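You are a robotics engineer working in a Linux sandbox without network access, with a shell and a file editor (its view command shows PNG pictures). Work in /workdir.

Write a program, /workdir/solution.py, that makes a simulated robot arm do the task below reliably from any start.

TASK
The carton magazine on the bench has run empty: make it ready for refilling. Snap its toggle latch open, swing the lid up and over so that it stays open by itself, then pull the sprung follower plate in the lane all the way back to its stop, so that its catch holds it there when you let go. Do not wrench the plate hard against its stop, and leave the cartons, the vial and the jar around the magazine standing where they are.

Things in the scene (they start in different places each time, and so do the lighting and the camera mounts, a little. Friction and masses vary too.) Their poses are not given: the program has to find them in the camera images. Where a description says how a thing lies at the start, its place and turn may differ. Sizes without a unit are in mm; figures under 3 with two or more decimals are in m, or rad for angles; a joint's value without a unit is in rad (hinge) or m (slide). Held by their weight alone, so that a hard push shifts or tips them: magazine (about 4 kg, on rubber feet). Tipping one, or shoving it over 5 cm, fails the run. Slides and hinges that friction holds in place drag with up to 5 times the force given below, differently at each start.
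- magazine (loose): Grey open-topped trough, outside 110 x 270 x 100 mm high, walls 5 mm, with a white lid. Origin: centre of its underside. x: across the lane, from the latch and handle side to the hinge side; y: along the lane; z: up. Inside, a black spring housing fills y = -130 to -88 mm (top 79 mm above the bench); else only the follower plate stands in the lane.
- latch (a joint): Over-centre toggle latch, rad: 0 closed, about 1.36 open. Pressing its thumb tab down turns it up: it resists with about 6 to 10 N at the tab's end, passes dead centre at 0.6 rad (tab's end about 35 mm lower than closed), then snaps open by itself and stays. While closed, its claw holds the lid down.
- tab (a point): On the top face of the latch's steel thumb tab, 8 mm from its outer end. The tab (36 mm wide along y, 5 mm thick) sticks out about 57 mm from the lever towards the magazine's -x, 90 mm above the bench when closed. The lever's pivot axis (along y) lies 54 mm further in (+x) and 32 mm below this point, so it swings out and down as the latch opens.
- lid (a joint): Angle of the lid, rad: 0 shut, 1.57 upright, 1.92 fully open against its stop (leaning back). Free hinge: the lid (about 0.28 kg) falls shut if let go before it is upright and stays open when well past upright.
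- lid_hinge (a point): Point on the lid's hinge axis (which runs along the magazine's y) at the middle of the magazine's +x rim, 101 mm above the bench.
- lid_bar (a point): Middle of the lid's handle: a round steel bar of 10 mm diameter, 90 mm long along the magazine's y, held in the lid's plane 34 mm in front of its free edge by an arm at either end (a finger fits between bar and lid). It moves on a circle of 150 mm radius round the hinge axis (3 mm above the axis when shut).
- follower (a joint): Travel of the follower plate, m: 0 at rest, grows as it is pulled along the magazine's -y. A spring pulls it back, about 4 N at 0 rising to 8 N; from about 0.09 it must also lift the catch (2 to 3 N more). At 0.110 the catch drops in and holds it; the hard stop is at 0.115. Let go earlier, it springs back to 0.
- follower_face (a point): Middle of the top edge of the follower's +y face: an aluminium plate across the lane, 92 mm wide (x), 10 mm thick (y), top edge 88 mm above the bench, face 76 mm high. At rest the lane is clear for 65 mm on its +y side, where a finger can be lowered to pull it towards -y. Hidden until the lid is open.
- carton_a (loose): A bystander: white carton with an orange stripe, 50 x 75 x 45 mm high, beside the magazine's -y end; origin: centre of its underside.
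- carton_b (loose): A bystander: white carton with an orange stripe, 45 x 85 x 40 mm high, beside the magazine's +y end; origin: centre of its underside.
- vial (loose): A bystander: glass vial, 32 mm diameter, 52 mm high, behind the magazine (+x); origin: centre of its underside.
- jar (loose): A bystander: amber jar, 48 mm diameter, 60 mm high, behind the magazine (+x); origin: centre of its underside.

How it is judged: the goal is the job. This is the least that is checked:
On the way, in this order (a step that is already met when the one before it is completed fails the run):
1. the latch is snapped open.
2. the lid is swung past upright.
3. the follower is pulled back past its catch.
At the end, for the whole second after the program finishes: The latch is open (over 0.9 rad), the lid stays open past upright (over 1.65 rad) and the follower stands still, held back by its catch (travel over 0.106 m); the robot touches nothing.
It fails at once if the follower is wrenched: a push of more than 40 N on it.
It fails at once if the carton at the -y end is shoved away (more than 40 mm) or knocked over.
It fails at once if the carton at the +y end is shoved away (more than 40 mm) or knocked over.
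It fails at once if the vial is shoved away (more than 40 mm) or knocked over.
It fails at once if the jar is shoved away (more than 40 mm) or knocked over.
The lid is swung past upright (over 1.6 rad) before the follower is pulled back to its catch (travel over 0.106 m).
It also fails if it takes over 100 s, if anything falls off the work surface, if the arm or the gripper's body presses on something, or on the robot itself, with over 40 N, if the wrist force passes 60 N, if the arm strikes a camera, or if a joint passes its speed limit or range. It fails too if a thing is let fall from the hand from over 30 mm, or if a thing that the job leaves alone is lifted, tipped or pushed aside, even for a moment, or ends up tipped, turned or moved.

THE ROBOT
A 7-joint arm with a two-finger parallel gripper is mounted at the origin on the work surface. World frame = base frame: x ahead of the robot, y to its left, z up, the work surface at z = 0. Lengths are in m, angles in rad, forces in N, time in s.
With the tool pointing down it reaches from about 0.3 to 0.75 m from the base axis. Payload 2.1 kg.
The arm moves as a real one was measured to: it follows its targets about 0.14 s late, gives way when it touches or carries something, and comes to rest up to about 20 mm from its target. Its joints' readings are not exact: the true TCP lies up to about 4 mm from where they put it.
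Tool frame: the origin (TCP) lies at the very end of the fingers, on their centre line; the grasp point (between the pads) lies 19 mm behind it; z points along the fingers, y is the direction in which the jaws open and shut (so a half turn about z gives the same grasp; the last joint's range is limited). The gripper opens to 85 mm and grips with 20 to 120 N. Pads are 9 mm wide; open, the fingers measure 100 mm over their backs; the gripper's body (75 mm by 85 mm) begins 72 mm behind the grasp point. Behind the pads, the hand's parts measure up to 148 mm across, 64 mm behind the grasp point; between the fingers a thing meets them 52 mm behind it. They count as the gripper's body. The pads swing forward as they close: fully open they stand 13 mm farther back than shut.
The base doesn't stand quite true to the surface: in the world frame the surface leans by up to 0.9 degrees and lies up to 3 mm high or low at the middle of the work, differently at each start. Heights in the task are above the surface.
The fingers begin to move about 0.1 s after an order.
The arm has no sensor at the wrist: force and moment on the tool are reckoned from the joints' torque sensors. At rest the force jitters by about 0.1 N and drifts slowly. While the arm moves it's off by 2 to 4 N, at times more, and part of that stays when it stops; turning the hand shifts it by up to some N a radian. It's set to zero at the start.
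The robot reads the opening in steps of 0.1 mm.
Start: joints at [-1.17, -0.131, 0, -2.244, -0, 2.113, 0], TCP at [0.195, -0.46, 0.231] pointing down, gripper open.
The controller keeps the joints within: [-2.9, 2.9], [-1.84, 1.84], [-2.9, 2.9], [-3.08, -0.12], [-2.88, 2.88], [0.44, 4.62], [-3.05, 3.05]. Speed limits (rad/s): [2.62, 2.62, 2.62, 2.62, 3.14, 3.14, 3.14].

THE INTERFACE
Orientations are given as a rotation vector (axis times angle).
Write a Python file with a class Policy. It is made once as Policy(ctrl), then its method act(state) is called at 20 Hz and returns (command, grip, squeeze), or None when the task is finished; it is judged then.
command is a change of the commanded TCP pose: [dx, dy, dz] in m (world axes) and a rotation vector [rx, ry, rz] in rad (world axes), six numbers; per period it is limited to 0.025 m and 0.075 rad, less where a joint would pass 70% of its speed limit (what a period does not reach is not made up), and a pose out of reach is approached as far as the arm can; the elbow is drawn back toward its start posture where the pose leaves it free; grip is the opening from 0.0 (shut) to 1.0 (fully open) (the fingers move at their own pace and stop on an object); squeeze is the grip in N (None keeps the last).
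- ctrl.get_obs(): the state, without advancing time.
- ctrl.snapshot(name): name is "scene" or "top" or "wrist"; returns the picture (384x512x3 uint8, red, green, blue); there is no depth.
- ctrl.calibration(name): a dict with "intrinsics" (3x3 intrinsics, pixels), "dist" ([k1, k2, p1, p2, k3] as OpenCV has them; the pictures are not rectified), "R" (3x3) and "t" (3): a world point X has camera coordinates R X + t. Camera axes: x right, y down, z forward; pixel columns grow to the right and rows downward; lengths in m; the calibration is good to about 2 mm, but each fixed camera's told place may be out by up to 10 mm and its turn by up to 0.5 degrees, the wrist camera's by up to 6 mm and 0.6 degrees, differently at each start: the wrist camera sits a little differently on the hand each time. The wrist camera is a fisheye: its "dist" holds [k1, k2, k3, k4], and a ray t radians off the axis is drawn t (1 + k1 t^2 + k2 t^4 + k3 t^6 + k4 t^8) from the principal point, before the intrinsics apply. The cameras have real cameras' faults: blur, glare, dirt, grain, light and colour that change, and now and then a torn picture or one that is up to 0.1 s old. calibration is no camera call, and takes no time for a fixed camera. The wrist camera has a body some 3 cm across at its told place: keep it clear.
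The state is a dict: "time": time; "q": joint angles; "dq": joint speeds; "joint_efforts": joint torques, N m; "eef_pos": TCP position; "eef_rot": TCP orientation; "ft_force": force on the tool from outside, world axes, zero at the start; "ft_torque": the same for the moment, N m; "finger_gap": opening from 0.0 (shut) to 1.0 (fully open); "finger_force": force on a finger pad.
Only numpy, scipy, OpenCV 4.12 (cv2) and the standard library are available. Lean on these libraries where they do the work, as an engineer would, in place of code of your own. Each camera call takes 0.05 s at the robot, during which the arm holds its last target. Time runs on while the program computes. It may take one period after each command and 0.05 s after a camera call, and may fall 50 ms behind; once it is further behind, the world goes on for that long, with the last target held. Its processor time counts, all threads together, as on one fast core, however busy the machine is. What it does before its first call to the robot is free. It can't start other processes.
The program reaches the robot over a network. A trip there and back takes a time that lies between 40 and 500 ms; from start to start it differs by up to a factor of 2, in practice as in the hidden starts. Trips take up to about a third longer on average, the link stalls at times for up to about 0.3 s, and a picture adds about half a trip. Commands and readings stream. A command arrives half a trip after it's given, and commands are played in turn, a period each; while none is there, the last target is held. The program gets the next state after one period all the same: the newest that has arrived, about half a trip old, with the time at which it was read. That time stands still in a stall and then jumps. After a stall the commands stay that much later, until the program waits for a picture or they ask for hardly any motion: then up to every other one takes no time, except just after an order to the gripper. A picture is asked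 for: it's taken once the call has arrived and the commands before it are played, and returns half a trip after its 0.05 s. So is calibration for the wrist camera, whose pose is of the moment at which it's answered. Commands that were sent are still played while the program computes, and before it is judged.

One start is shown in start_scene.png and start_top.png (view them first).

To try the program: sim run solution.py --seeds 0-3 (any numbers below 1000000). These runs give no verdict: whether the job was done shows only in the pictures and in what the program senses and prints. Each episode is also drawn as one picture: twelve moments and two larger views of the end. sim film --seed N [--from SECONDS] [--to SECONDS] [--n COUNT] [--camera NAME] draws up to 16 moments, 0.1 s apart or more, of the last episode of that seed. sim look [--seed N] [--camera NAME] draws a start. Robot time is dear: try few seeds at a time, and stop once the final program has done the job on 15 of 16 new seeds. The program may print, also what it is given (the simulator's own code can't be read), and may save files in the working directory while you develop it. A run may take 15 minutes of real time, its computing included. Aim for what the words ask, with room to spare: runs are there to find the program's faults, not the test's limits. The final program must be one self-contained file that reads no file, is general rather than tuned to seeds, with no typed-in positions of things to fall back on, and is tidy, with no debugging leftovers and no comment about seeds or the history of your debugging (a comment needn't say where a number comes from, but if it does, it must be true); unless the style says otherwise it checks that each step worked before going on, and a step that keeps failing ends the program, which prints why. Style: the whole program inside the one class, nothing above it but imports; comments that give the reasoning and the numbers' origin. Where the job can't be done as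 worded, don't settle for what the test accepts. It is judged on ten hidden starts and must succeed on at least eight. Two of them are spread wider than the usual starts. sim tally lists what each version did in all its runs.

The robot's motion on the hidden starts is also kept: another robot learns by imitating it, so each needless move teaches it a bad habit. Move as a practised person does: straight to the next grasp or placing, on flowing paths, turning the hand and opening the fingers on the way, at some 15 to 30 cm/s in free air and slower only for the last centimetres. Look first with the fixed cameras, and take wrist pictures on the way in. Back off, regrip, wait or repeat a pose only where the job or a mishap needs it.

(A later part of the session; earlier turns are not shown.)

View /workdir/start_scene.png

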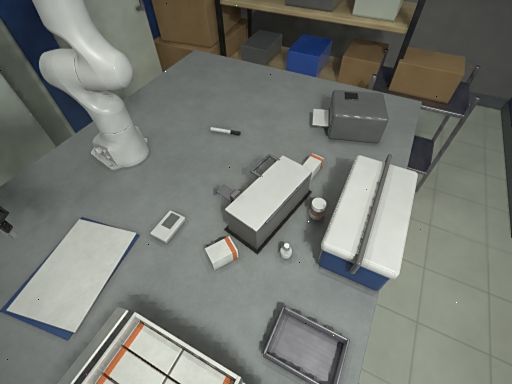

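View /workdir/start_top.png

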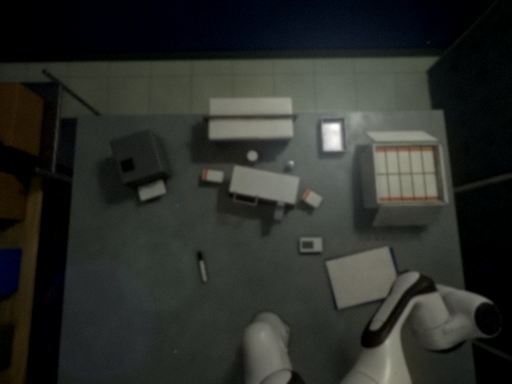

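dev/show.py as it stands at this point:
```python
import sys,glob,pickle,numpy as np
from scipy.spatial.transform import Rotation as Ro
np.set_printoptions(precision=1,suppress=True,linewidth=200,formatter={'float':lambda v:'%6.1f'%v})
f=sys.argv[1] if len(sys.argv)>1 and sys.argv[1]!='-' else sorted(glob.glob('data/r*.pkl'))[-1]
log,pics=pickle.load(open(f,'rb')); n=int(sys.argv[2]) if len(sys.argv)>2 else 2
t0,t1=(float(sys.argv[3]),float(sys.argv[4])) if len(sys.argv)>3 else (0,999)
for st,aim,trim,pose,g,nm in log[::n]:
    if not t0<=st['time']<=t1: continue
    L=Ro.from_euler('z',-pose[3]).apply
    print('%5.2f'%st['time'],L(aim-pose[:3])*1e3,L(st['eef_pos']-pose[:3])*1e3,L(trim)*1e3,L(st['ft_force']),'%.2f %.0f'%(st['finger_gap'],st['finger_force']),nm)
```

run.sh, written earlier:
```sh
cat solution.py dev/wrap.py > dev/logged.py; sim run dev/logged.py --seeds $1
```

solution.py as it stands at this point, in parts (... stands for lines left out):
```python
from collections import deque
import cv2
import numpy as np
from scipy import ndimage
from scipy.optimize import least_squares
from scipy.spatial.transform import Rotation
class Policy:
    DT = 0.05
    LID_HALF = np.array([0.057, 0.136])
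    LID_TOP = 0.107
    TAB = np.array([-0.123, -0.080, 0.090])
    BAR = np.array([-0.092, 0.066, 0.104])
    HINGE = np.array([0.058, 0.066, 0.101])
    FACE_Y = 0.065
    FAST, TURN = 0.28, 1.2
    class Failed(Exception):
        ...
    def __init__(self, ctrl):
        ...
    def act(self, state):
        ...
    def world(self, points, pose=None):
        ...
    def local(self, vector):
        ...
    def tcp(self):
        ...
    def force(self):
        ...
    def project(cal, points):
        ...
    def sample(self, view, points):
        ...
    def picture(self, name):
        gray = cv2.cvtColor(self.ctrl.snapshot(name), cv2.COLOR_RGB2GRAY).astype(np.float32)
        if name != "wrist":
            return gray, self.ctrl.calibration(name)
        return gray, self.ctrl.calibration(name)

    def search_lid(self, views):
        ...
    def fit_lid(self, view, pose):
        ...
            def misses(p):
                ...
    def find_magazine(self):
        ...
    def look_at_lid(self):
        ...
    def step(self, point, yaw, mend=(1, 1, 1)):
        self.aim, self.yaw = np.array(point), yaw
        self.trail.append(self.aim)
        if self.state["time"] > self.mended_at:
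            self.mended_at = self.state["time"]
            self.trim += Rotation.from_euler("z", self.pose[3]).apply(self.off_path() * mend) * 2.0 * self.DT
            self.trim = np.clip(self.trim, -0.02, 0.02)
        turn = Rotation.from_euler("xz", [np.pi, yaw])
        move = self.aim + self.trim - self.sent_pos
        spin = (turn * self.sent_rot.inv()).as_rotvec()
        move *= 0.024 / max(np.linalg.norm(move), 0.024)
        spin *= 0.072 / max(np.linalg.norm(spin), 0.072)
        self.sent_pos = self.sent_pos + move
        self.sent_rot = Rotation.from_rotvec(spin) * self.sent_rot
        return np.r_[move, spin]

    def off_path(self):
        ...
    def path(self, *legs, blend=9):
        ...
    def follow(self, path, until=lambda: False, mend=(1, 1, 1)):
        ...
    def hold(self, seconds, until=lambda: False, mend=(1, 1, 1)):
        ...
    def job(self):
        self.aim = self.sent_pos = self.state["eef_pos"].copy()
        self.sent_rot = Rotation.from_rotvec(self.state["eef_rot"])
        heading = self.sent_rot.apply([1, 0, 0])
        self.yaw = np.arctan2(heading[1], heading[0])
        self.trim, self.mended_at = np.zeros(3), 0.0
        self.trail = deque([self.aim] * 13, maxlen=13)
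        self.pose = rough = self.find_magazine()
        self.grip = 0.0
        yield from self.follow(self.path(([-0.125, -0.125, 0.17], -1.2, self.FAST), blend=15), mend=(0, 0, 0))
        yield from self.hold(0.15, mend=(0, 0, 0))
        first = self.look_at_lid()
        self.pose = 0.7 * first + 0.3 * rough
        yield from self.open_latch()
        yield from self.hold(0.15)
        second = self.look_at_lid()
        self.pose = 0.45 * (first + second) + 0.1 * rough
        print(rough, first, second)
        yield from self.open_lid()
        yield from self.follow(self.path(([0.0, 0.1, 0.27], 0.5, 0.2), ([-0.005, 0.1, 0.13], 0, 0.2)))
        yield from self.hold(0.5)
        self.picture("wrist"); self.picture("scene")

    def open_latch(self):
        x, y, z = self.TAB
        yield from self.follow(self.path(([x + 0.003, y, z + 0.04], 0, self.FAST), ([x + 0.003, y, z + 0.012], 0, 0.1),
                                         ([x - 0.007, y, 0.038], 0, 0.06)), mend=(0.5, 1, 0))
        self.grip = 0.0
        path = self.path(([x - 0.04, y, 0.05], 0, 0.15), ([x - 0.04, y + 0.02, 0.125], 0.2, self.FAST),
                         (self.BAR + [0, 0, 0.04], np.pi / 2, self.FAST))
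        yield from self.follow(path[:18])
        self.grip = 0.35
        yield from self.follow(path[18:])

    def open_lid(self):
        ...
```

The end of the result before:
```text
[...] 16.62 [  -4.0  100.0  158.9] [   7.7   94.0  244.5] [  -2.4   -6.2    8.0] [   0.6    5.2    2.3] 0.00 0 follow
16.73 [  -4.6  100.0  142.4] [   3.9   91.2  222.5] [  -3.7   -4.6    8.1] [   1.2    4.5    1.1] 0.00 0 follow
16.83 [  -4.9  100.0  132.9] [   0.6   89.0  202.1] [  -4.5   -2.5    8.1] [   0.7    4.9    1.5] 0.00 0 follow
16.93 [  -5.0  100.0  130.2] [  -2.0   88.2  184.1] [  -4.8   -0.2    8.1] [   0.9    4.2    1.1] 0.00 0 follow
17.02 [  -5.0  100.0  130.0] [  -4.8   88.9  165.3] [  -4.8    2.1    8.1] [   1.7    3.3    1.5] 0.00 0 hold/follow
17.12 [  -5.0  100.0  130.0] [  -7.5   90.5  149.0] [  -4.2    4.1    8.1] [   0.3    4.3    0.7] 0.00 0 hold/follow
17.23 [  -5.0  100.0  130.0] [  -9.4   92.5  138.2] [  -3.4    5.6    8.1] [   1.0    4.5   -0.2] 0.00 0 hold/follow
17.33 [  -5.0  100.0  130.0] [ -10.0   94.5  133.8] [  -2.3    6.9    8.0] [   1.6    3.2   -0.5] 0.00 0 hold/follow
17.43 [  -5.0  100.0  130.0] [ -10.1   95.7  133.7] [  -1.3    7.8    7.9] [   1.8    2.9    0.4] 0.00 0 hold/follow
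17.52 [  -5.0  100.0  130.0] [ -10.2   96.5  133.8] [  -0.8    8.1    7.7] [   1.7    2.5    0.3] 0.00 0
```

```bash
cd /workdir; cat > dev/pp.py <<'E'
import sys,glob,pickle,numpy as np,cv2
f=sys.argv[1] if len(sys.argv)>1 else sorted(glob.glob('data/r*.pkl'))[-1]
log,pics=pickle.load(open(f,'rb'))
t=[cv2.resize(p[1][40:300,96:416] if p[0]=='wrist' else p[1][60:320,130:450],None,fx=2.5,fy=2.5,interpolation=cv2.INTER_CUBIC) for p in pics[2:]]
if len(t)%2:t.append(t[0]*0)
cv2.imwrite('pics/a.png',np.vstack([np.hstack(t[i:i+2]) for i in range(0,len(t),2)])[...,::-1])
E
python dev/pp.py; sim film --seed 1 --from 5.5 --to 15.5 --n 16
```

View /workdir/pics/a.png

View /workdir/pics/film_10_1.png

```text
picture: /workdir/pics/part_0_1.png
```

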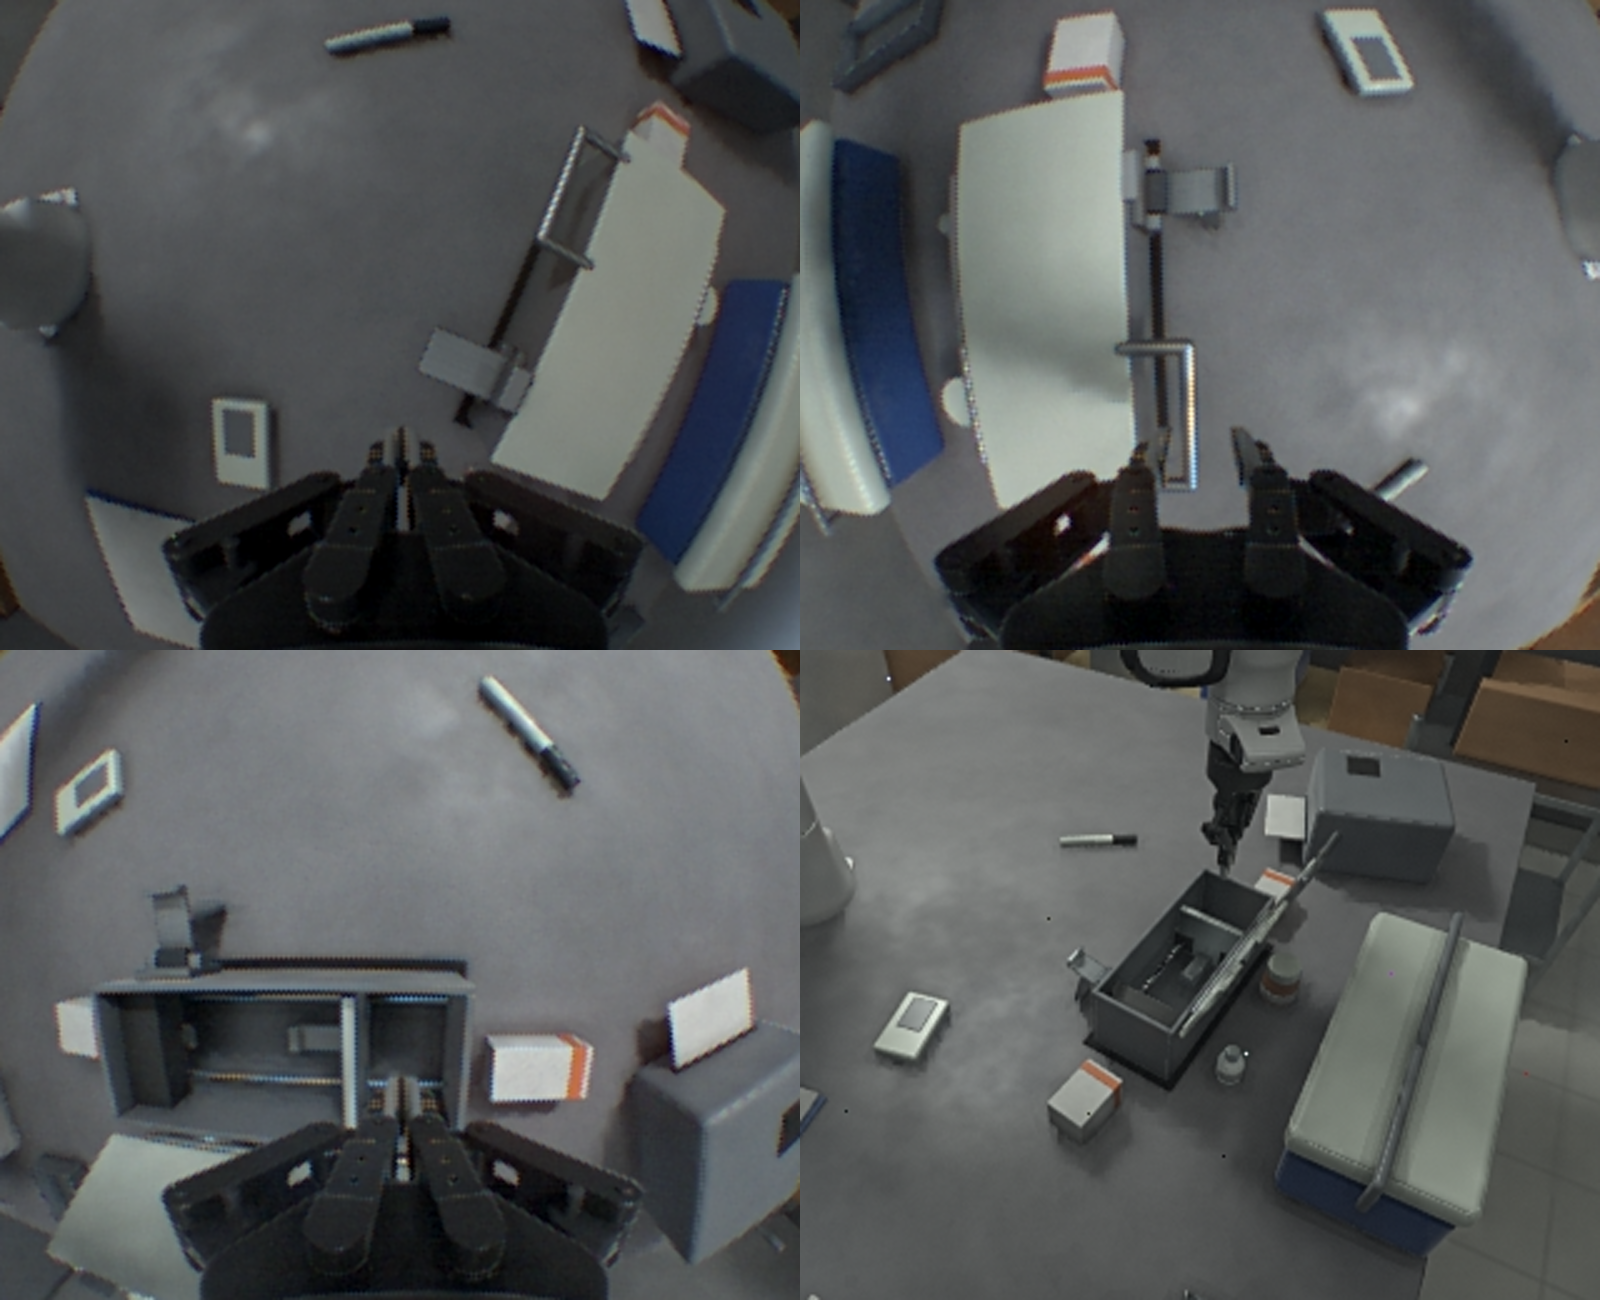

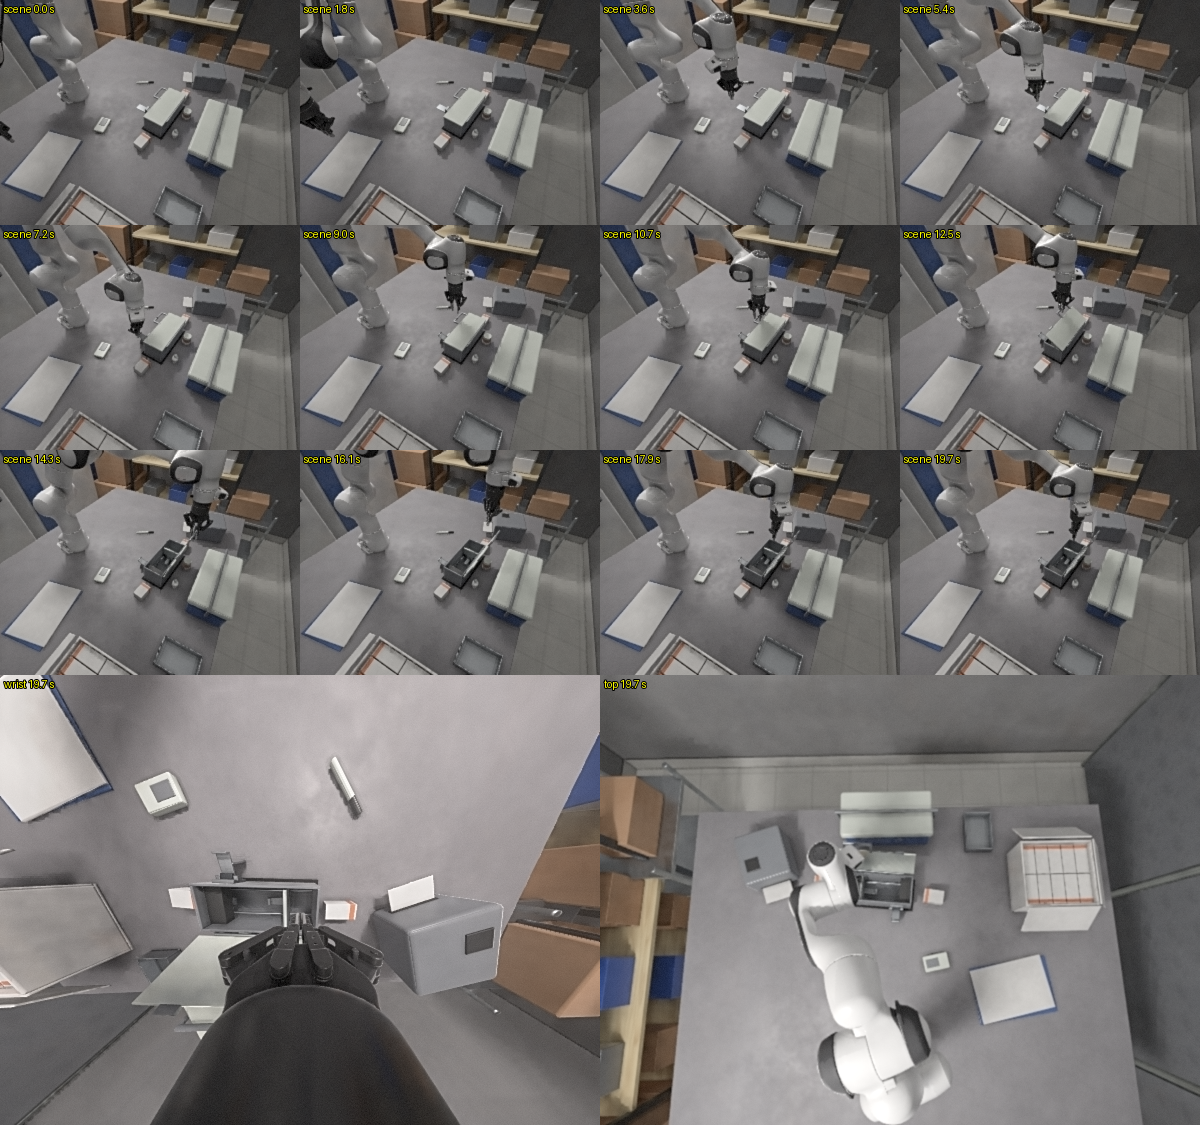

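```bash
cd /workdir; python - <<'E'
s=open('solution.py').read()
s=s.replace('''        return gray, self.ctrl.calibration(name)

    def search''','''        state = self.ctrl.get_obs()
        to_camera = self.mount["R"] @ Rotation.from_rotvec(state["eef_rot"]).as_matrix().T
        return gray, dict(self.mount, R=to_camera, t=self.mount["t"] - to_camera @ state["eef_pos"])

    def search''')
s=s.replace('''        self.pose = rough =''','''        cal = self.ctrl.calibration("wrist")
        self.mount = dict(cal, R=cal["R"] @ self.sent_rot.as_matrix(), t=cal["t"] + cal["R"] @ self.aim)
        self.pose = rough =''')
s=s.replace('''            self.trim += Rotation.from_euler("z", self.pose[3]).apply(self.off_path() * mend) * 2.0 * self.DT
''','''            speed = np.linalg.norm(np.diff(self.trail, axis=0), axis=1).max() / self.DT
            gain = np.interp(speed, [0.12, 0.2], [2.0, 0.0])
            self.trim += Rotation.from_euler("z", self.pose[3]).apply(self.off_path() * mend) * gain * self.DT
''')
a=s.index('        yield from self.follow(self.path(([0.0, 0.1, 0.27]'); b=s.index('    def open_latch')
s=s[:a]+'''        yield from self.pull_follower()
        self.picture("wrist"); self.picture("scene")

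    def pull_follower(self):
        x, z = -0.005, 0.066
        yield from self.follow(self.path(([0.02, 0.09, 0.26], 0.7, self.FAST), ([x, 0.1, 0.14], 0, self.FAST), ([x, 0.1, z], 0, 0.12)))
        yield from self.follow(self.path(([x, -0.03, z], 0, 0.1), ([x, -0.075, z], 0, 0.025)), until=lambda: self.stop(), mend=(1, 0, 1))
        yield from self.hold(0.1, mend=(0, 0, 0))
        yield from self.follow(self.path(([x, -0.02, z], 0, 0.06)), mend=(0, 0, 0))
        yield from self.hold(0.4, mend=(0, 0, 0))
        yield from self.follow(self.path(([x, -0.02, 0.15], 0, 0.2)))

    ref = 0
    def stop(self):
        if self.tcp()[1] > -0.01:
            self.ref = self.force()[1]
        return self.force()[1] > self.ref + 9

'''+s[b:]
s=s.replace("[x - 0.04, y, 0.05], 0, 0.15), ([x - 0.04, y + 0.02","[x - 0.05, y, 0.05], 0, 0.15), ([x - 0.045, y + 0.02")
open('solution.py','w').write(s)
E
sh dev/run.sh 0; python dev/show.py - 1 14.5 30; python dev/pp.py
```

View /workdir/pics/a.png

```text
seed 0: ran (24.44 s, 0.34 s of it while the program computed)
  peaks (forces smoothed over 0.04 s; joint_speed as a share of its limit): {'wrist_N': 16.85, 'joint_speed': 0.41}
  printed:
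    [ 0.56020672 -0.13967302  0.         -0.27354412] [ 0.55616607 -0.14344409  0.00659988 -0.2829839 ] [ 0.55762633 -0.13619787  0.00242829 -0.28107727]
    /workdir/data/r921676718.pkl
seed 0 drawn, picture: /workdir/pics/film_11_0.png
1 run
14.53 [  52.3   80.9  265.7] [  99.1   68.5  269.0] [   0.7   -3.7    3.6] [  -1.9   -7.8    0.2] 0.00 0 pull_follower/follow
14.57 [  46.4   82.5  264.7] [  95.3   69.7  267.2] [   0.6   -3.8    4.1] [  -1.3   -7.5    0.0] 0.00 0 pull_follower/follow
14.62 [  40.6   84.2  263.5] [  90.8   71.4  265.7] [   0.4   -3.9    4.8] [  -2.2   -7.8   -0.6] 0.00 0 pull_follower/follow
14.67 [  34.9   85.8  262.0] [  86.6   73.1  264.8] [   0.3   -4.0    5.4] [  -2.2   -6.0    0.1] 0.00 0 pull_follower/follow
14.72 [  29.7   87.3  259.6] [  80.0   75.7  264.0] [   0.1   -4.2    6.0] [  -2.4   -7.7   -0.5] 0.00 0 pull_follower/follow
14.78 [  24.9   88.7  255.7] [  74.0   77.9  263.7] [  -0.1   -4.5    6.5] [  -2.2   -6.0   -0.6] 0.00 0 pull_follower/follow
14.82 [  20.9   90.0  250.1] [  68.8   79.7  263.7] [  -0.2   -4.7    6.9] [  -2.7   -6.9   -1.1] 0.00 0 pull_follower/follow
14.87 [  17.6   91.1  242.7] [  62.5   81.6  263.8] [  -0.3   -4.8    7.0] [  -2.8   -6.7   -0.3] 0.00 0 pull_follower/follow
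14.93 [  14.9   92.1  233.8] [  55.1   83.6  263.8] [  -0.3   -4.9    7.1] [  -3.3   -5.6   -0.6] 0.00 0 pull_follower/follow
14.97 [  12.6   93.0  224.0] [  48.9   85.1  263.4] [  -0.3   -4.9    7.1] [  -3.5   -5.4   -0.4] 0.00 0 pull_follower/follow
15.02 [  10.4   93.8  213.9] [  44.0   86.2  262.4] [  -0.3   -4.9    7.1] [  -2.7   -5.2    0.3] 0.00 0 pull_follower/follow
15.07 [   8.2   94.7  203.6] [  37.7   87.4  259.7] [  -0.3   -4.9    7.1] [  -3.7   -5.7    1.7] 0.00 0 pull_follower/follow
15.12 [   6.1   95.6  193.3] [  32.9   88.2  255.5] [  -0.3   -4.9    7.1] [  -5.1   -4.7    1.4] 0.00 0 pull_follower/follow
15.17 [   4.0   96.4  183.0] [  29.4   88.8  250.6] [  -0.3   -4.9    7.1] [  -4.9   -4.8    2.0] 0.00 0 pull_follower/follow
15.22 [   1.8   97.3  172.8] [  25.1   89.5  241.6] [  -0.3   -4.9    7.1] [  -4.2   -4.1    1.5] 0.00 0 pull_follower/follow
15.28 [  -0.1   98.1  162.8] [  22.0   90.0  232.0] [  -0.3   -4.9    7.1] [  -3.8   -3.9    1.3] 0.00 0 pull_follower/follow
15.32 [  -1.9   98.7  153.4] [  19.0   90.4  221.4] [  -0.3   -4.9    7.1] [  -4.5   -3.1    0.9] 0.00 0 pull_follower/follow
15.38 [  -3.2   99.3  144.7] [  15.6   90.7  210.4] [  -0.3   -4.9    7.1] [  -3.9   -4.5    0.4] 0.00 0 pull_follower/follow
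15.43 [  -4.1   99.7  136.8] [  12.0   91.1  199.6] [  -0.3   -4.9    7.1] [  -2.4   -3.1    0.6] 0.00 0 pull_follower/follow
15.46 [  -4.7   99.9  129.7] [   9.6   91.3  192.6] [  -0.3   -4.9    7.1] [  -4.8   -3.4    0.7] 0.00 0 pull_follower/follow
15.52 [  -4.9  100.0  123.2] [   5.6   91.8  180.6] [  -0.3   -4.9    7.1] [  -4.3   -3.9    0.4] 0.00 0 pull_follower/follow
15.57 [  -5.0  100.0  117.1] [   2.6   92.3  170.8] [  -0.3   -4.9    7.1] [  -3.2   -2.5    0.4] 0.00 0 pull_follower/follow
15.62 [  -5.0  100.0  111.1] [  -0.5   92.8  159.9] [  -0.3   -4.9    7.1] [  -3.4   -1.9   -0.3] 0.00 0 pull_follower/follow
15.67 [  -5.0  100.0  105.1] [  -2.4   93.2  152.7] [  -0.3   -4.9    7.1] [  -4.0   -2.1   -0.4] 0.00 0 pull_follower/follow
15.72 [  -5.0  100.0   99.1] [  -4.2   93.4  144.6] [  -0.3   -4.9    7.1] [  -3.7   -1.4   -0.0] 0.00 0 pull_follower/follow
15.77 [  -5.0  100.0   93.1] [  -5.5   93.5  137.2] [  -0.3   -4.9    7.1] [  -4.6   -1.9   -0.6] 0.00 0 pull_follower/follow
15.82 [  -5.0  100.0   87.1] [  -6.4   93.3  129.4] [  -0.3   -4.9    7.1] [  -4.9   -2.7    0.3] 0.00 0 pull_follower/follow
15.88 [  -5.0  100.0   81.5] [  -6.8   93.1  123.3] [  -0.3   -4.8    7.1] [  -4.3   -1.1    0.4] 0.00 0 pull_follower/follow
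15.92 [  -5.0  100.0   76.4] [  -6.9   92.9  118.5] [  -0.2   -4.6    7.1] [  -3.8   -0.7    0.1] 0.00 0 pull_follower/follow
15.97 [  -5.0  100.0   72.2] [  -6.9   92.7  111.9] [  -0.1   -4.2    7.1] [  -3.9   -1.0    0.3] 0.00 0 pull_follower/follow
16.02 [  -5.0  100.0   69.2] [  -6.8   92.6  106.4] [   0.0   -3.7    7.1] [  -3.1   -2.4    0.9] 0.00 0 pull_follower/follow
16.07 [  -5.0  100.0   67.3] [  -6.8   92.5  100.9] [   0.2   -3.1    7.1] [  -3.4   -1.5    0.6] 0.00 0 pull_follower/follow
16.12 [  -5.0  100.0   66.4] [  -6.7   92.4   95.3] [   0.4   -2.3    7.1] [  -4.7   -1.8    0.5] 0.00 0 pull_follower/follow
16.18 [  -5.0  100.0   66.1] [  -6.6   92.2   89.9] [   0.5   -1.5    7.1] [  -3.2   -1.8    0.0] 0.00 0 pull_follower/follow
16.23 [  -5.0  100.0   66.0] [  -6.6   92.1   84.8] [   0.7   -0.8    7.1] [  -3.9   -1.6    1.2] 0.00 0 pull_follower/follow
16.27 [  -5.0   99.9   66.0] [  -6.5   92.0   80.3] [   0.8   -0.8    7.1] [  -3.7   -1.4    0.2] 0.00 0 pull_follower/follow
16.32 [  -5.0   99.5   66.0] [  -6.4   91.9   76.5] [   1.0   -0.8    7.1] [  -5.2   -2.3    0.6] 0.00 0 pull_follower/follow
16.38 [  -5.0   98.4   66.0] [  -6.3   91.9   73.6] [   1.1   -0.8    7.1] [  -4.3   -1.9    0.3] 0.00 0 pull_follower/follow
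16.40 [  -5.0   96.4   66.0] [  -6.2   91.9   72.5] [   1.2   -0.8    7.1] [  -4.2   -2.3   -0.5] 0.00 0 pull_follower/follow
16.40 [  -5.0   93.4   66.0] [  -6.2   91.9   72.5] [   1.2   -0.8    7.1] [  -4.2   -2.3   -0.5] 0.00 0 pull_follower/follow
16.52 [  -5.0   89.5   66.0] [  -6.3   92.2   70.4] [   1.3   -0.8    6.6] [  -2.9   -1.5   -0.3] 0.00 0 pull_follower/follow
16.57 [  -5.0   84.9   66.0] [  -6.2   92.4   70.4] [   1.5   -0.8    6.2] [  -2.9   -1.3   -0.1] 0.00 0 pull_follower/follow
16.62 [  -5.0   80.0   66.0] [  -6.1   92.5   70.4] [   1.6   -0.8    5.7] [  -3.3   -1.3    0.1] 0.00 0 pull_follower/follow
16.68 [  -5.0   75.0   66.0] [  -6.1   92.5   70.4] [   1.7   -0.8    5.3] [  -3.4   -1.2   -0.1] 0.00 0 pull_follower/follow
16.73 [  -5.0   70.0   66.0] [  -6.1   92.4   70.4] [   1.8   -0.8    4.9] [  -3.6   -1.1   -0.4] 0.00 0 pull_follower/follow
16.77 [  -5.0   65.0   66.0] [  -5.9   92.0   70.4] [   1.9   -0.8    4.4] [  -3.3   -0.8   -0.7] 0.00 0 pull_follower/follow
16.82 [  -5.0   60.0   66.0] [  -5.7   90.8   70.4] [   2.0   -0.8    4.0] [  -3.3   -0.4   -0.4] 0.00 0 pull_follower/follow
16.88 [  -5.0   55.0   66.0] [  -5.3   88.6   70.4] [   2.0   -0.8    3.5] [  -3.0   -0.8    0.3] 0.00 0 pull_follower/follow
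16.93 [  -5.0   50.0   66.0] [  -4.7   85.5   70.4] [   2.0   -0.8    3.1] [  -3.3   -0.8   -0.9] 0.00 0 pull_follower/follow
16.97 [  -5.0   45.0   66.0] [  -4.1   82.1   70.4] [   1.9   -0.8    2.6] [  -4.5   -0.7   -0.4] 0.00 0 pull_follower/follow
17.02 [  -5.0   40.0   66.0] [  -3.3   76.5   70.2] [   1.7   -0.8    2.2] [  -4.3    0.3    0.9] 0.00 0 pull_follower/follow
17.07 [  -5.0   35.0   66.0] [  -2.8   71.5   69.8] [   1.5   -0.8    1.8] [  -5.8    3.6    4.6] -0.00 2 pull_follower/follow
17.12 [  -5.0   30.0   66.0] [  -2.5   68.5   69.6] [   1.2   -0.8    1.5] [  -6.6    3.4    3.5] -0.00 2 pull_follower/follow
17.17 [  -5.0   25.0   66.0] [  -2.4   65.4   69.4] [   1.0   -0.8    1.1] [  -6.8    3.7    3.3] -0.00 2 pull_follower/follow
17.22 [  -5.0   20.0   66.0] [  -2.2   62.6   69.2] [   0.7   -0.8    0.8] [  -6.7    4.1    4.1] -0.00 2 pull_follower/follow
17.27 [  -5.0   15.0   66.0] [  -2.0   59.1   69.0] [   0.4   -0.8    0.5] [  -5.2    4.0    4.3] -0.00 3 pull_follower/follow
17.32 [  -5.0   10.0   66.0] [  -1.9   56.3   68.8] [   0.1   -0.8    0.2] [  -6.8    4.4    4.4] -0.00 3 pull_follower/follow
17.36 [  -5.0    5.0   66.0] [  -1.8   53.3   68.6] [  -0.3   -0.8   -0.0] [  -6.4    4.4    4.5] -0.00 3 pull_follower/follow
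17.41 [  -5.0   -0.0   66.0] [  -1.6   49.3   68.4] [  -0.6   -0.8   -0.3] [  -5.9    3.9    4.8] -0.00 3 pull_follower/follow
17.47 [  -5.0   -5.0   66.0] [  -1.5   44.2   68.3] [  -0.9   -0.8   -0.5] [  -6.4    3.5    4.6] -0.00 3 pull_follower/follow
17.52 [  -5.0  -10.0   66.0] [  -1.4   38.8   68.2] [  -1.3   -0.8   -0.7] [  -6.8    5.1    4.2] -0.00 3 pull_follower/follow
17.57 [  -5.0  -14.9   66.0] [  -1.3   33.9   68.2] [  -1.7   -0.8   -0.9] [  -6.2    5.6    4.0] -0.00 3 pull_follower/follow
17.62 [  -5.0  -19.6   66.0] [  -1.3   29.9   68.1] [  -2.0   -0.8   -1.1] [  -6.4    5.1    4.5] -0.00 3 pull_follower/follow
17.68 [  -5.0  -23.8   66.0] [  -1.2   24.2   68.1] [  -2.4   -0.8   -1.4] [  -6.2    5.7    5.1] -0.00 3 pull_follower/follow
17.73 [  -5.0  -27.3   66.0] [  -1.2   19.3   68.1] [  -2.8   -0.8   -1.6] [  -6.0    6.7    4.8] -0.00 3 pull_follower/follow
17.77 [  -5.0  -30.0   66.0] [  -1.1   14.6   68.0] [  -3.2   -0.8   -1.8] [  -5.9    6.6    5.1] -0.00 3 pull_follower/follow
17.82 [  -5.0  -32.1   66.0] [  -1.1   10.7   68.0] [  -3.6   -0.8   -2.0] [  -5.8    6.8    5.4] -0.00 3 pull_follower/follow
17.88 [  -5.0  -33.7   66.0] [  -1.0    5.3   67.9] [  -4.0   -0.8   -2.1] [  -5.1    6.4    4.3] -0.00 4 pull_follower/follow
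17.92 [  -5.0  -35.0   66.0] [  -0.9    1.6   67.9] [  -4.4   -0.8   -2.3] [  -4.7    6.7    5.5] -0.00 4 pull_follower/follow
17.98 [  -5.0  -36.2   66.0] [  -0.9   -3.4   67.9] [  -4.8   -0.8   -2.5] [  -4.9    5.6    6.2] -0.00 4 pull_follower/follow
18.02 [  -5.0  -37.5   66.0] [  -0.8   -7.3   67.8] [  -5.2   -0.8   -2.7] [  -3.4    6.5    5.9] -0.00 4 pull_follower/follow
18.07 [  -5.0  -38.8   66.0] [  -0.8  -10.2   67.8] [  -5.6   -0.8   -2.9] [  -4.4    7.4    5.7] -0.00 4 pull_follower/follow
18.12 [  -5.0  -40.0   66.0] [  -0.7  -13.6   67.8] [  -6.1   -0.8   -3.1] [  -4.0    7.0    5.4] -0.00 4 pull_follower/follow
18.18 [  -5.0  -41.2   66.0] [  -0.7  -15.9   67.7] [  -6.5   -0.8   -3.2] [  -3.9    6.9    4.8] -0.00 4 pull_follower/follow
18.23 [  -5.0  -42.5   66.0] [  -0.7  -17.4   67.7] [  -6.9   -0.8   -3.4] [  -4.6    6.6    5.2] -0.00 4 pull_follower/follow
18.27 [  -5.0  -43.7   66.0] [  -0.7  -18.1   67.7] [  -7.4   -0.8   -3.6] [  -4.2    7.1    5.1] -0.00 4 pull_follower/follow
18.32 [  -5.0  -45.0   66.0] [  -0.7  -18.6   67.7] [  -7.8   -0.8   -3.7] [  -3.5    6.7    5.4] -0.00 4 pull_follower/follow
18.38 [  -5.0  -46.3   66.0] [  -0.7  -19.0   67.7] [  -8.2   -0.8   -3.9] [  -3.4    7.1    5.6] -0.00 4 pull_follower/follow
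18.43 [  -5.0  -47.5   66.0] [  -0.7  -19.4   67.7] [  -8.7   -0.8   -4.1] [  -3.3    7.2    5.8] -0.00 4 pull_follower/follow
18.47 [  -5.0  -48.8   66.0] [  -0.7  -19.9   67.6] [  -9.1   -0.8   -4.2] [  -2.7    7.6    6.6] -0.00 4 pull_follower/follow
18.52 [  -5.0  -50.0   66.0] [  -0.7  -20.9   67.6] [  -9.5   -0.8   -4.4] [  -2.5    7.9    6.9] -0.00 5 pull_follower/follow
18.57 [  -5.0  -51.3   66.0] [  -0.7  -21.8   67.6] [ -10.0   -0.8   -4.6] [  -2.5    8.5    6.3] -0.00 5 pull_follower/follow
18.62 [  -5.0  -52.5   66.0] [  -0.7  -23.1   67.6] [ -10.4   -0.8   -4.7] [  -3.5    9.1    5.4] -0.00 5 pull_follower/follow
18.68 [  -5.0  -53.8   66.0] [  -0.6  -24.4   67.5] [ -10.8   -0.8   -4.9] [  -2.9    9.4    5.9] -0.00 5 pull_follower/follow
18.73 [  -5.0  -55.0   66.0] [  -0.6  -25.9   67.5] [ -11.3   -0.8   -5.0] [  -3.6    7.0    5.4] -0.00 4 pull_follower/follow
18.77 [  -5.0  -56.2   66.0] [  -0.6  -27.7   67.5] [ -11.7   -0.8   -5.2] [  -2.3    8.0    5.0] -0.00 4 pull_follower/follow
18.82 [  -5.0  -57.5   66.0] [  -0.6  -29.8   67.4] [ -12.1   -0.8   -5.3] [  -2.7    7.6    5.9] -0.00 4 pull_follower/follow
18.88 [  -5.0  -58.8   66.0] [  -0.6  -31.7   67.4] [ -12.6   -0.8   -5.4] [  -1.0    6.7    5.5] -0.00 4 pull_follower/follow
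18.93 [  -5.0  -60.0   66.0] [  -0.5  -33.6   67.4] [ -13.0   -0.8   -5.6] [  -0.7    6.9    6.4] -0.00 4 pull_follower/follow
18.98 [  -5.0  -61.3   66.0] [  -0.6  -35.3   67.3] [ -13.5   -0.8   -5.7] [  -1.3    6.7    5.5] -0.00 4 pull_follower/follow
19.02 [  -5.0  -62.5   66.0] [  -0.5  -36.7   67.3] [ -13.9   -0.8   -5.8] [  -0.9    7.1    6.3] -0.00 4 pull_follower/follow
19.07 [  -5.0  -63.8   66.0] [  -0.5  -38.0   67.3] [ -14.4   -0.8   -6.0] [  -0.5    7.0    5.7] -0.00 4 pull_follower/follow
19.12 [  -5.0  -65.0   66.0] [  -0.5  -39.3   67.3] [ -14.8   -0.8   -6.1] [  -1.0    8.0    6.3] -0.00 4 pull_follower/follow
19.18 [  -5.0  -66.3   66.0] [  -0.5  -40.5   67.2] [ -15.3   -0.8   -6.2] [  -1.6    8.5    5.5] -0.00 4 pull_follower/follow
19.23 [  -5.0  -67.5   66.0] [  -0.5  -41.6   67.2] [ -15.7   -0.8   -6.3] [  -0.7    8.7    6.1] -0.00 4 pull_follower/follow
19.27 [  -5.0  -68.8   66.0] [  -0.5  -41.8   67.2] [ -16.2   -0.8   -6.5] [  -0.8    9.6    5.3] -0.00 5 pull_follower/follow
19.32 [  -5.0  -70.0   66.0] [  -0.5  -41.8   67.2] [ -16.6   -0.8   -6.6] [  -1.1    9.8    5.8] -0.00 5 pull_follower/follow
19.38 [  -5.0  -71.2   66.0] [  -0.5  -41.9   67.2] [ -17.1   -0.8   -6.7] [  -0.9    9.8    5.0] -0.00 5 pull_follower/follow
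19.43 [  -5.0  -72.4   66.0] [  -0.5  -41.9   67.2] [ -17.5   -0.8   -6.8] [  -0.6   10.7    5.4] -0.00 6 pull_follower/follow
19.48 [  -5.0  -73.3   66.0] [  -0.6  -41.9   67.2] [ -17.9   -0.8   -6.9] [  -0.3   11.1    5.3] -0.00 6 pull_follower/follow
19.52 [  -5.0  -74.1   66.0] [  -0.6  -42.0   67.2] [ -18.4   -0.8   -7.1] [   0.0   11.8    5.5] -0.00 6 pull_follower/follow
19.57 [  -5.0  -74.6   66.0] [  -0.6  -42.0   67.2] [ -18.8   -0.8   -7.2] [   0.5   12.7    5.9] -0.00 6 pull_follower/follow
19.62 [  -5.0  -74.9   66.0] [  -0.6  -42.0   67.2] [ -19.3   -0.8   -7.3] [   0.6   13.3    6.0] -0.00 7 pull_follower/follow
19.68 [  -5.0  -75.0   66.0] [  -0.6  -42.1   67.2] [ -19.7   -0.8   -7.4] [   0.4   13.8    6.3] -0.00 7 pull_follower/follow
19.72 [  -5.0  -75.0   66.0] [  -0.6  -42.1   67.2] [ -20.2   -0.8   -7.5] [   0.7   13.9    6.3] -0.00 7 pull_follower/follow
19.77 [  -5.0  -75.0   66.0] [  -0.6  -42.1   67.2] [ -20.2   -0.8   -7.5] [   0.9   14.3    6.4] -0.00 7 pull_follower/hold/follow
19.82 [  -5.0  -75.0   66.0] [  -0.6  -42.1   67.2] [ -20.2   -0.8   -7.5] [   1.0   14.2    6.4] -0.00 7 pull_follower/hold/follow
19.87 [  -5.0  -74.9   66.0] [  -0.6  -42.1   67.2] [ -20.2   -0.8   -7.5] [   1.1   14.4    6.2] -0.00 7 pull_follower/follow
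19.92 [  -5.0  -74.7   66.0] [  -0.6  -42.1   67.2] [ -20.2   -0.8   -7.5] [   1.4   14.5    6.4] -0.00 7 pull_follower/follow
19.98 [  -5.0  -74.0   66.0] [  -0.6  -42.1   67.2] [ -20.2   -0.8   -7.5] [   1.4   14.4    6.6] -0.00 7 pull_follower/follow
20.02 [  -5.0  -72.8   66.0] [  -0.6  -42.1   67.2] [ -20.2   -0.8   -7.5] [   1.5   14.5    6.6] -0.00 7 pull_follower/follow
20.07 [  -5.0  -71.0   66.0] [  -0.6  -42.1   67.2] [ -20.2   -0.8   -7.5] [   1.6   14.8    6.3] -0.00 7 pull_follower/follow
20.12 [  -5.0  -68.7   66.0] [  -0.6  -42.1   67.2] [ -20.2   -0.8   -7.5] [   1.4   14.7    6.5] -0.00 7 pull_follower/follow
20.16 [  -5.0  -65.9   66.0] [  -0.6  -42.1   67.2] [ -20.2   -0.8   -7.5] [   1.6   14.6    6.4] -0.00 7 pull_follower/follow
20.23 [  -5.0  -63.0   66.0] [  -0.6  -42.0   67.2] [ -20.2   -0.8   -7.5] [   1.4   14.1    6.4] -0.00 7 pull_follower/follow
20.27 [  -5.0  -60.0   66.0] [  -0.6  -42.0   67.2] [ -20.2   -0.8   -7.5] [   1.5   13.6    6.2] -0.00 7 pull_follower/follow
20.32 [  -5.0  -57.0   66.0] [  -0.6  -41.9   67.2] [ -20.2   -0.8   -7.5] [   1.7   12.7    6.3] -0.00 6 pull_follower/follow
20.38 [  -5.0  -54.0   66.0] [  -0.6  -41.8   67.2] [ -20.2   -0.8   -7.5] [   1.6   11.1    6.0] -0.00 6 pull_follower/follow
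20.43 [  -5.0  -51.0   66.0] [  -0.6  -41.7   67.1] [ -20.2   -0.8   -7.5] [   2.0    9.9    6.2] -0.00 5 pull_follower/follow
20.48 [  -5.0  -48.0   66.0] [  -0.6  -41.6   67.1] [ -20.2   -0.8   -7.5] [   2.2    8.8    5.9] -0.00 5 pull_follower/follow
20.51 [  -5.0  -45.0   66.0] [  -0.6  -41.6   67.1] [ -20.2   -0.8   -7.5] [   2.2    7.9    6.1] -0.00 4 pull_follower/follow
20.57 [  -5.0  -42.0   66.0] [  -0.7  -41.4   67.1] [ -20.2   -0.8   -7.5] [   2.1    6.8    6.1] -0.00 4 pull_follower/follow
20.62 [  -5.0  -39.0   66.0] [  -0.7  -40.8   67.1] [ -20.2   -0.8   -7.5] [   2.4    6.3    5.5] -0.00 4 pull_follower/follow
20.68 [  -5.0  -36.0   66.0] [  -0.7  -39.7   67.1] [ -20.2   -0.8   -7.5] [   2.0    5.3    5.4] -0.00 4 pull_follower/follow
20.73 [  -5.0  -33.0   66.0] [  -0.8  -37.9   67.1] [ -20.2   -0.8   -7.5] [   2.0    5.4    5.5] -0.00 4 pull_follower/follow
20.77 [  -5.0  -30.0   66.0] [  -1.5  -35.7   66.6] [ -20.2   -0.8   -7.5] [  -2.5   -0.1    1.8] -0.00 0 pull_follower/follow
20.82 [  -5.0  -27.2   66.0] [  -4.2  -35.3   64.4] [ -20.2   -0.8   -7.5] [   2.8   -1.7   13.4] -0.00 7 pull_follower/follow
20.88 [  -5.0  -24.8   66.0] [  -3.6  -35.4   65.0] [ -20.2   -0.8   -7.5] [  -0.2   -0.9    4.9] -0.00 2 pull_follower/follow
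20.93 [  -5.0  -22.8   66.0] [  -4.3  -35.2   64.9] [ -20.2   -0.8   -7.5] [  -0.1   -1.5    3.8] -0.00 2 pull_follower/follow
20.97 [  -5.0  -21.4   66.0] [  -4.6  -34.9   64.7] [ -20.2   -0.8   -7.5] [  -0.1   -2.2    5.2] -0.00 2 pull_follower/follow
21.02 [  -5.0  -20.5   66.0] [  -5.1  -34.3   64.4] [ -20.2   -0.8   -7.5] [  -0.7   -2.5    5.4] -0.00 2 pull_follower/follow
21.07 [  -5.0  -20.1   66.0] [  -5.8  -33.4   63.8] [ -20.2   -0.8   -7.5] [  -1.0   -3.1    5.0] -0.00 2 pull_follower/follow
21.12 [  -5.0  -20.0   66.0] [  -6.8  -32.3   63.1] [ -20.2   -0.8   -7.5] [  -1.8   -3.3    3.7] -0.00 1 pull_follower/follow
21.18 [  -5.0  -20.0   66.0] [  -9.5  -29.8   61.1] [ -20.2   -0.8   -7.5] [  -3.6   -2.4    0.9] 0.00 0 pull_follower/follow
21.23 [  -5.0  -20.0   66.0] [ -12.9  -27.3   58.6] [ -20.2   -0.8   -7.5] [  -3.1   -2.1    1.1] 0.00 0 pull_follower/hold/follow
21.27 [  -5.0  -20.0   66.0] [ -16.1  -24.8   56.3] [ -20.2   -0.8   -7.5] [  -3.6   -1.6   -0.7] 0.00 0 pull_follower/hold/follow
21.32 [  -5.0  -20.0   66.0] [ -18.6  -22.6   54.6] [ -20.2   -0.8   -7.5] [  -4.2   -1.8    0.0] 0.00 0 pull_follower/hold/follow
21.38 [  -5.0  -20.0   66.0] [ -20.1  -21.0   53.5] [ -20.2   -0.8   -7.5] [  -3.0   -2.0    0.5] 0.00 0 pull_follower/hold/follow
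21.43 [  -5.0  -20.0   66.0] [ -20.9  -19.9   52.9] [ -20.2   -0.8   -7.5] [  -2.6   -1.1   -0.4] 0.00 0 pull_follower/hold/follow
21.48 [  -5.0  -20.0   66.0] [ -21.1  -19.4   52.8] [ -20.2   -0.8   -7.5] [  -3.4   -1.4   -0.7] 0.00 0 pull_follower/hold/follow
21.52 [  -5.0  -20.0   66.0] [ -21.1  -19.4   52.8] [ -20.2   -0.8   -7.5] [  -3.3   -1.6   -0.6] 0.00 0 pull_follower/hold/follow
21.57 [  -5.0  -20.0   66.0] [ -21.1  -19.4   52.8] [ -20.2   -0.8   -7.5] [  -3.1   -1.5   -0.8] 0.00 0 pull_follower/hold/follow
21.62 [  -5.0  -20.0   66.2] [ -21.1  -19.4   52.8] [ -18.5   -0.8   -6.2] [  -3.2   -1.8   -1.0] 0.00 0 pull_follower/follow
21.68 [  -5.0  -20.0   67.1] [ -21.1  -19.4   52.8] [ -16.9   -0.9   -4.9] [  -3.1   -1.7   -1.2] 0.00 0 pull_follower/follow
21.73 [  -5.0  -20.0   69.3] [ -21.1  -19.4   52.8] [ -15.3   -0.9   -3.6] [  -3.1   -1.5   -1.0] 0.00 0 pull_follower/follow
21.77 [  -5.0  -20.0   73.3] [ -21.1  -19.4   52.8] [ -13.7   -1.0   -2.2] [  -3.1   -1.4   -1.1] 0.00 0 pull_follower/follow
21.82 [  -5.0  -20.0   79.3] [ -21.1  -19.4   52.8] [ -12.1   -1.1   -0.9] [  -3.0   -1.3   -0.9] 0.00 0 pull_follower/follow
21.87 [  -5.0  -20.0   87.1] [ -21.1  -19.4   52.8] [ -11.2   -1.1   -0.2] [  -3.0   -1.3   -0.9] 0.00 0 pull_follower/follow
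21.93 [  -5.0  -20.0   96.2] [ -20.9  -19.4   53.1] [ -10.9   -1.1    0.1] [  -3.4   -1.3   -0.8] 0.00 0 pull_follower/follow
21.97 [  -5.0  -20.0  106.0] [ -20.2  -19.4   53.8] [ -10.8   -1.1    0.1] [  -5.0   -1.3   -2.0] 0.00 0 pull_follower/follow
22.02 [  -5.0  -20.0  115.9] [ -18.8  -19.3   56.1] [ -10.7   -1.1    0.2] [  -4.6   -1.9   -2.0] 0.00 0 pull_follower/follow
22.07 [  -5.0  -20.0  125.3] [ -17.4  -19.3   59.6] [ -10.7   -1.1    0.2] [  -4.4   -1.5   -2.4] 0.00 0 pull_follower/follow
22.12 [  -5.0  -20.0  133.6] [ -15.9  -19.1   64.9] [ -10.7   -1.1    0.2] [  -3.6   -1.6   -3.2] 0.00 0 pull_follower/follow
22.15 [  -5.0  -20.0  140.3] [ -15.1  -19.1   68.2] [ -10.6   -1.1    0.2] [  -3.8   -1.5   -2.5] 0.00 0 pull_follower/follow
22.15 [  -5.0  -20.0  145.1] [ -15.1  -19.1   68.2] [ -10.6   -1.1    0.2] [  -3.8   -1.5   -2.5] 0.00 0 pull_follower/follow
22.15 [  -5.0  -20.0  148.1] [ -15.1  -19.1   68.2] [ -10.6   -1.1    0.2] [  -3.8   -1.5   -2.5] 0.00 0 pull_follower/follow
22.15 [  -5.0  -20.0  149.5] [ -15.1  -19.1   68.2] [ -10.6   -1.1    0.2] [  -3.8   -1.5   -2.5] 0.00 0 pull_follower/follow
22.38 [  -5.0  -20.0  149.9] [  -9.8  -18.3  109.8] [ -10.6   -1.1    0.2] [  -4.1   -0.9   -0.2] 0.00 0 pull_follower/follow
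22.42 [  -5.0  -20.0  150.0] [  -9.7  -18.2  115.8] [ -10.6   -1.1    0.2] [  -3.5   -1.4   -0.6] 0.00 0 pull_follower/follow
22.48 [  -5.0  -20.0  150.0] [ -10.0  -18.2  121.6] [ -10.6   -1.1    0.2] [  -3.6   -1.9   -0.9] 0.00 0
```

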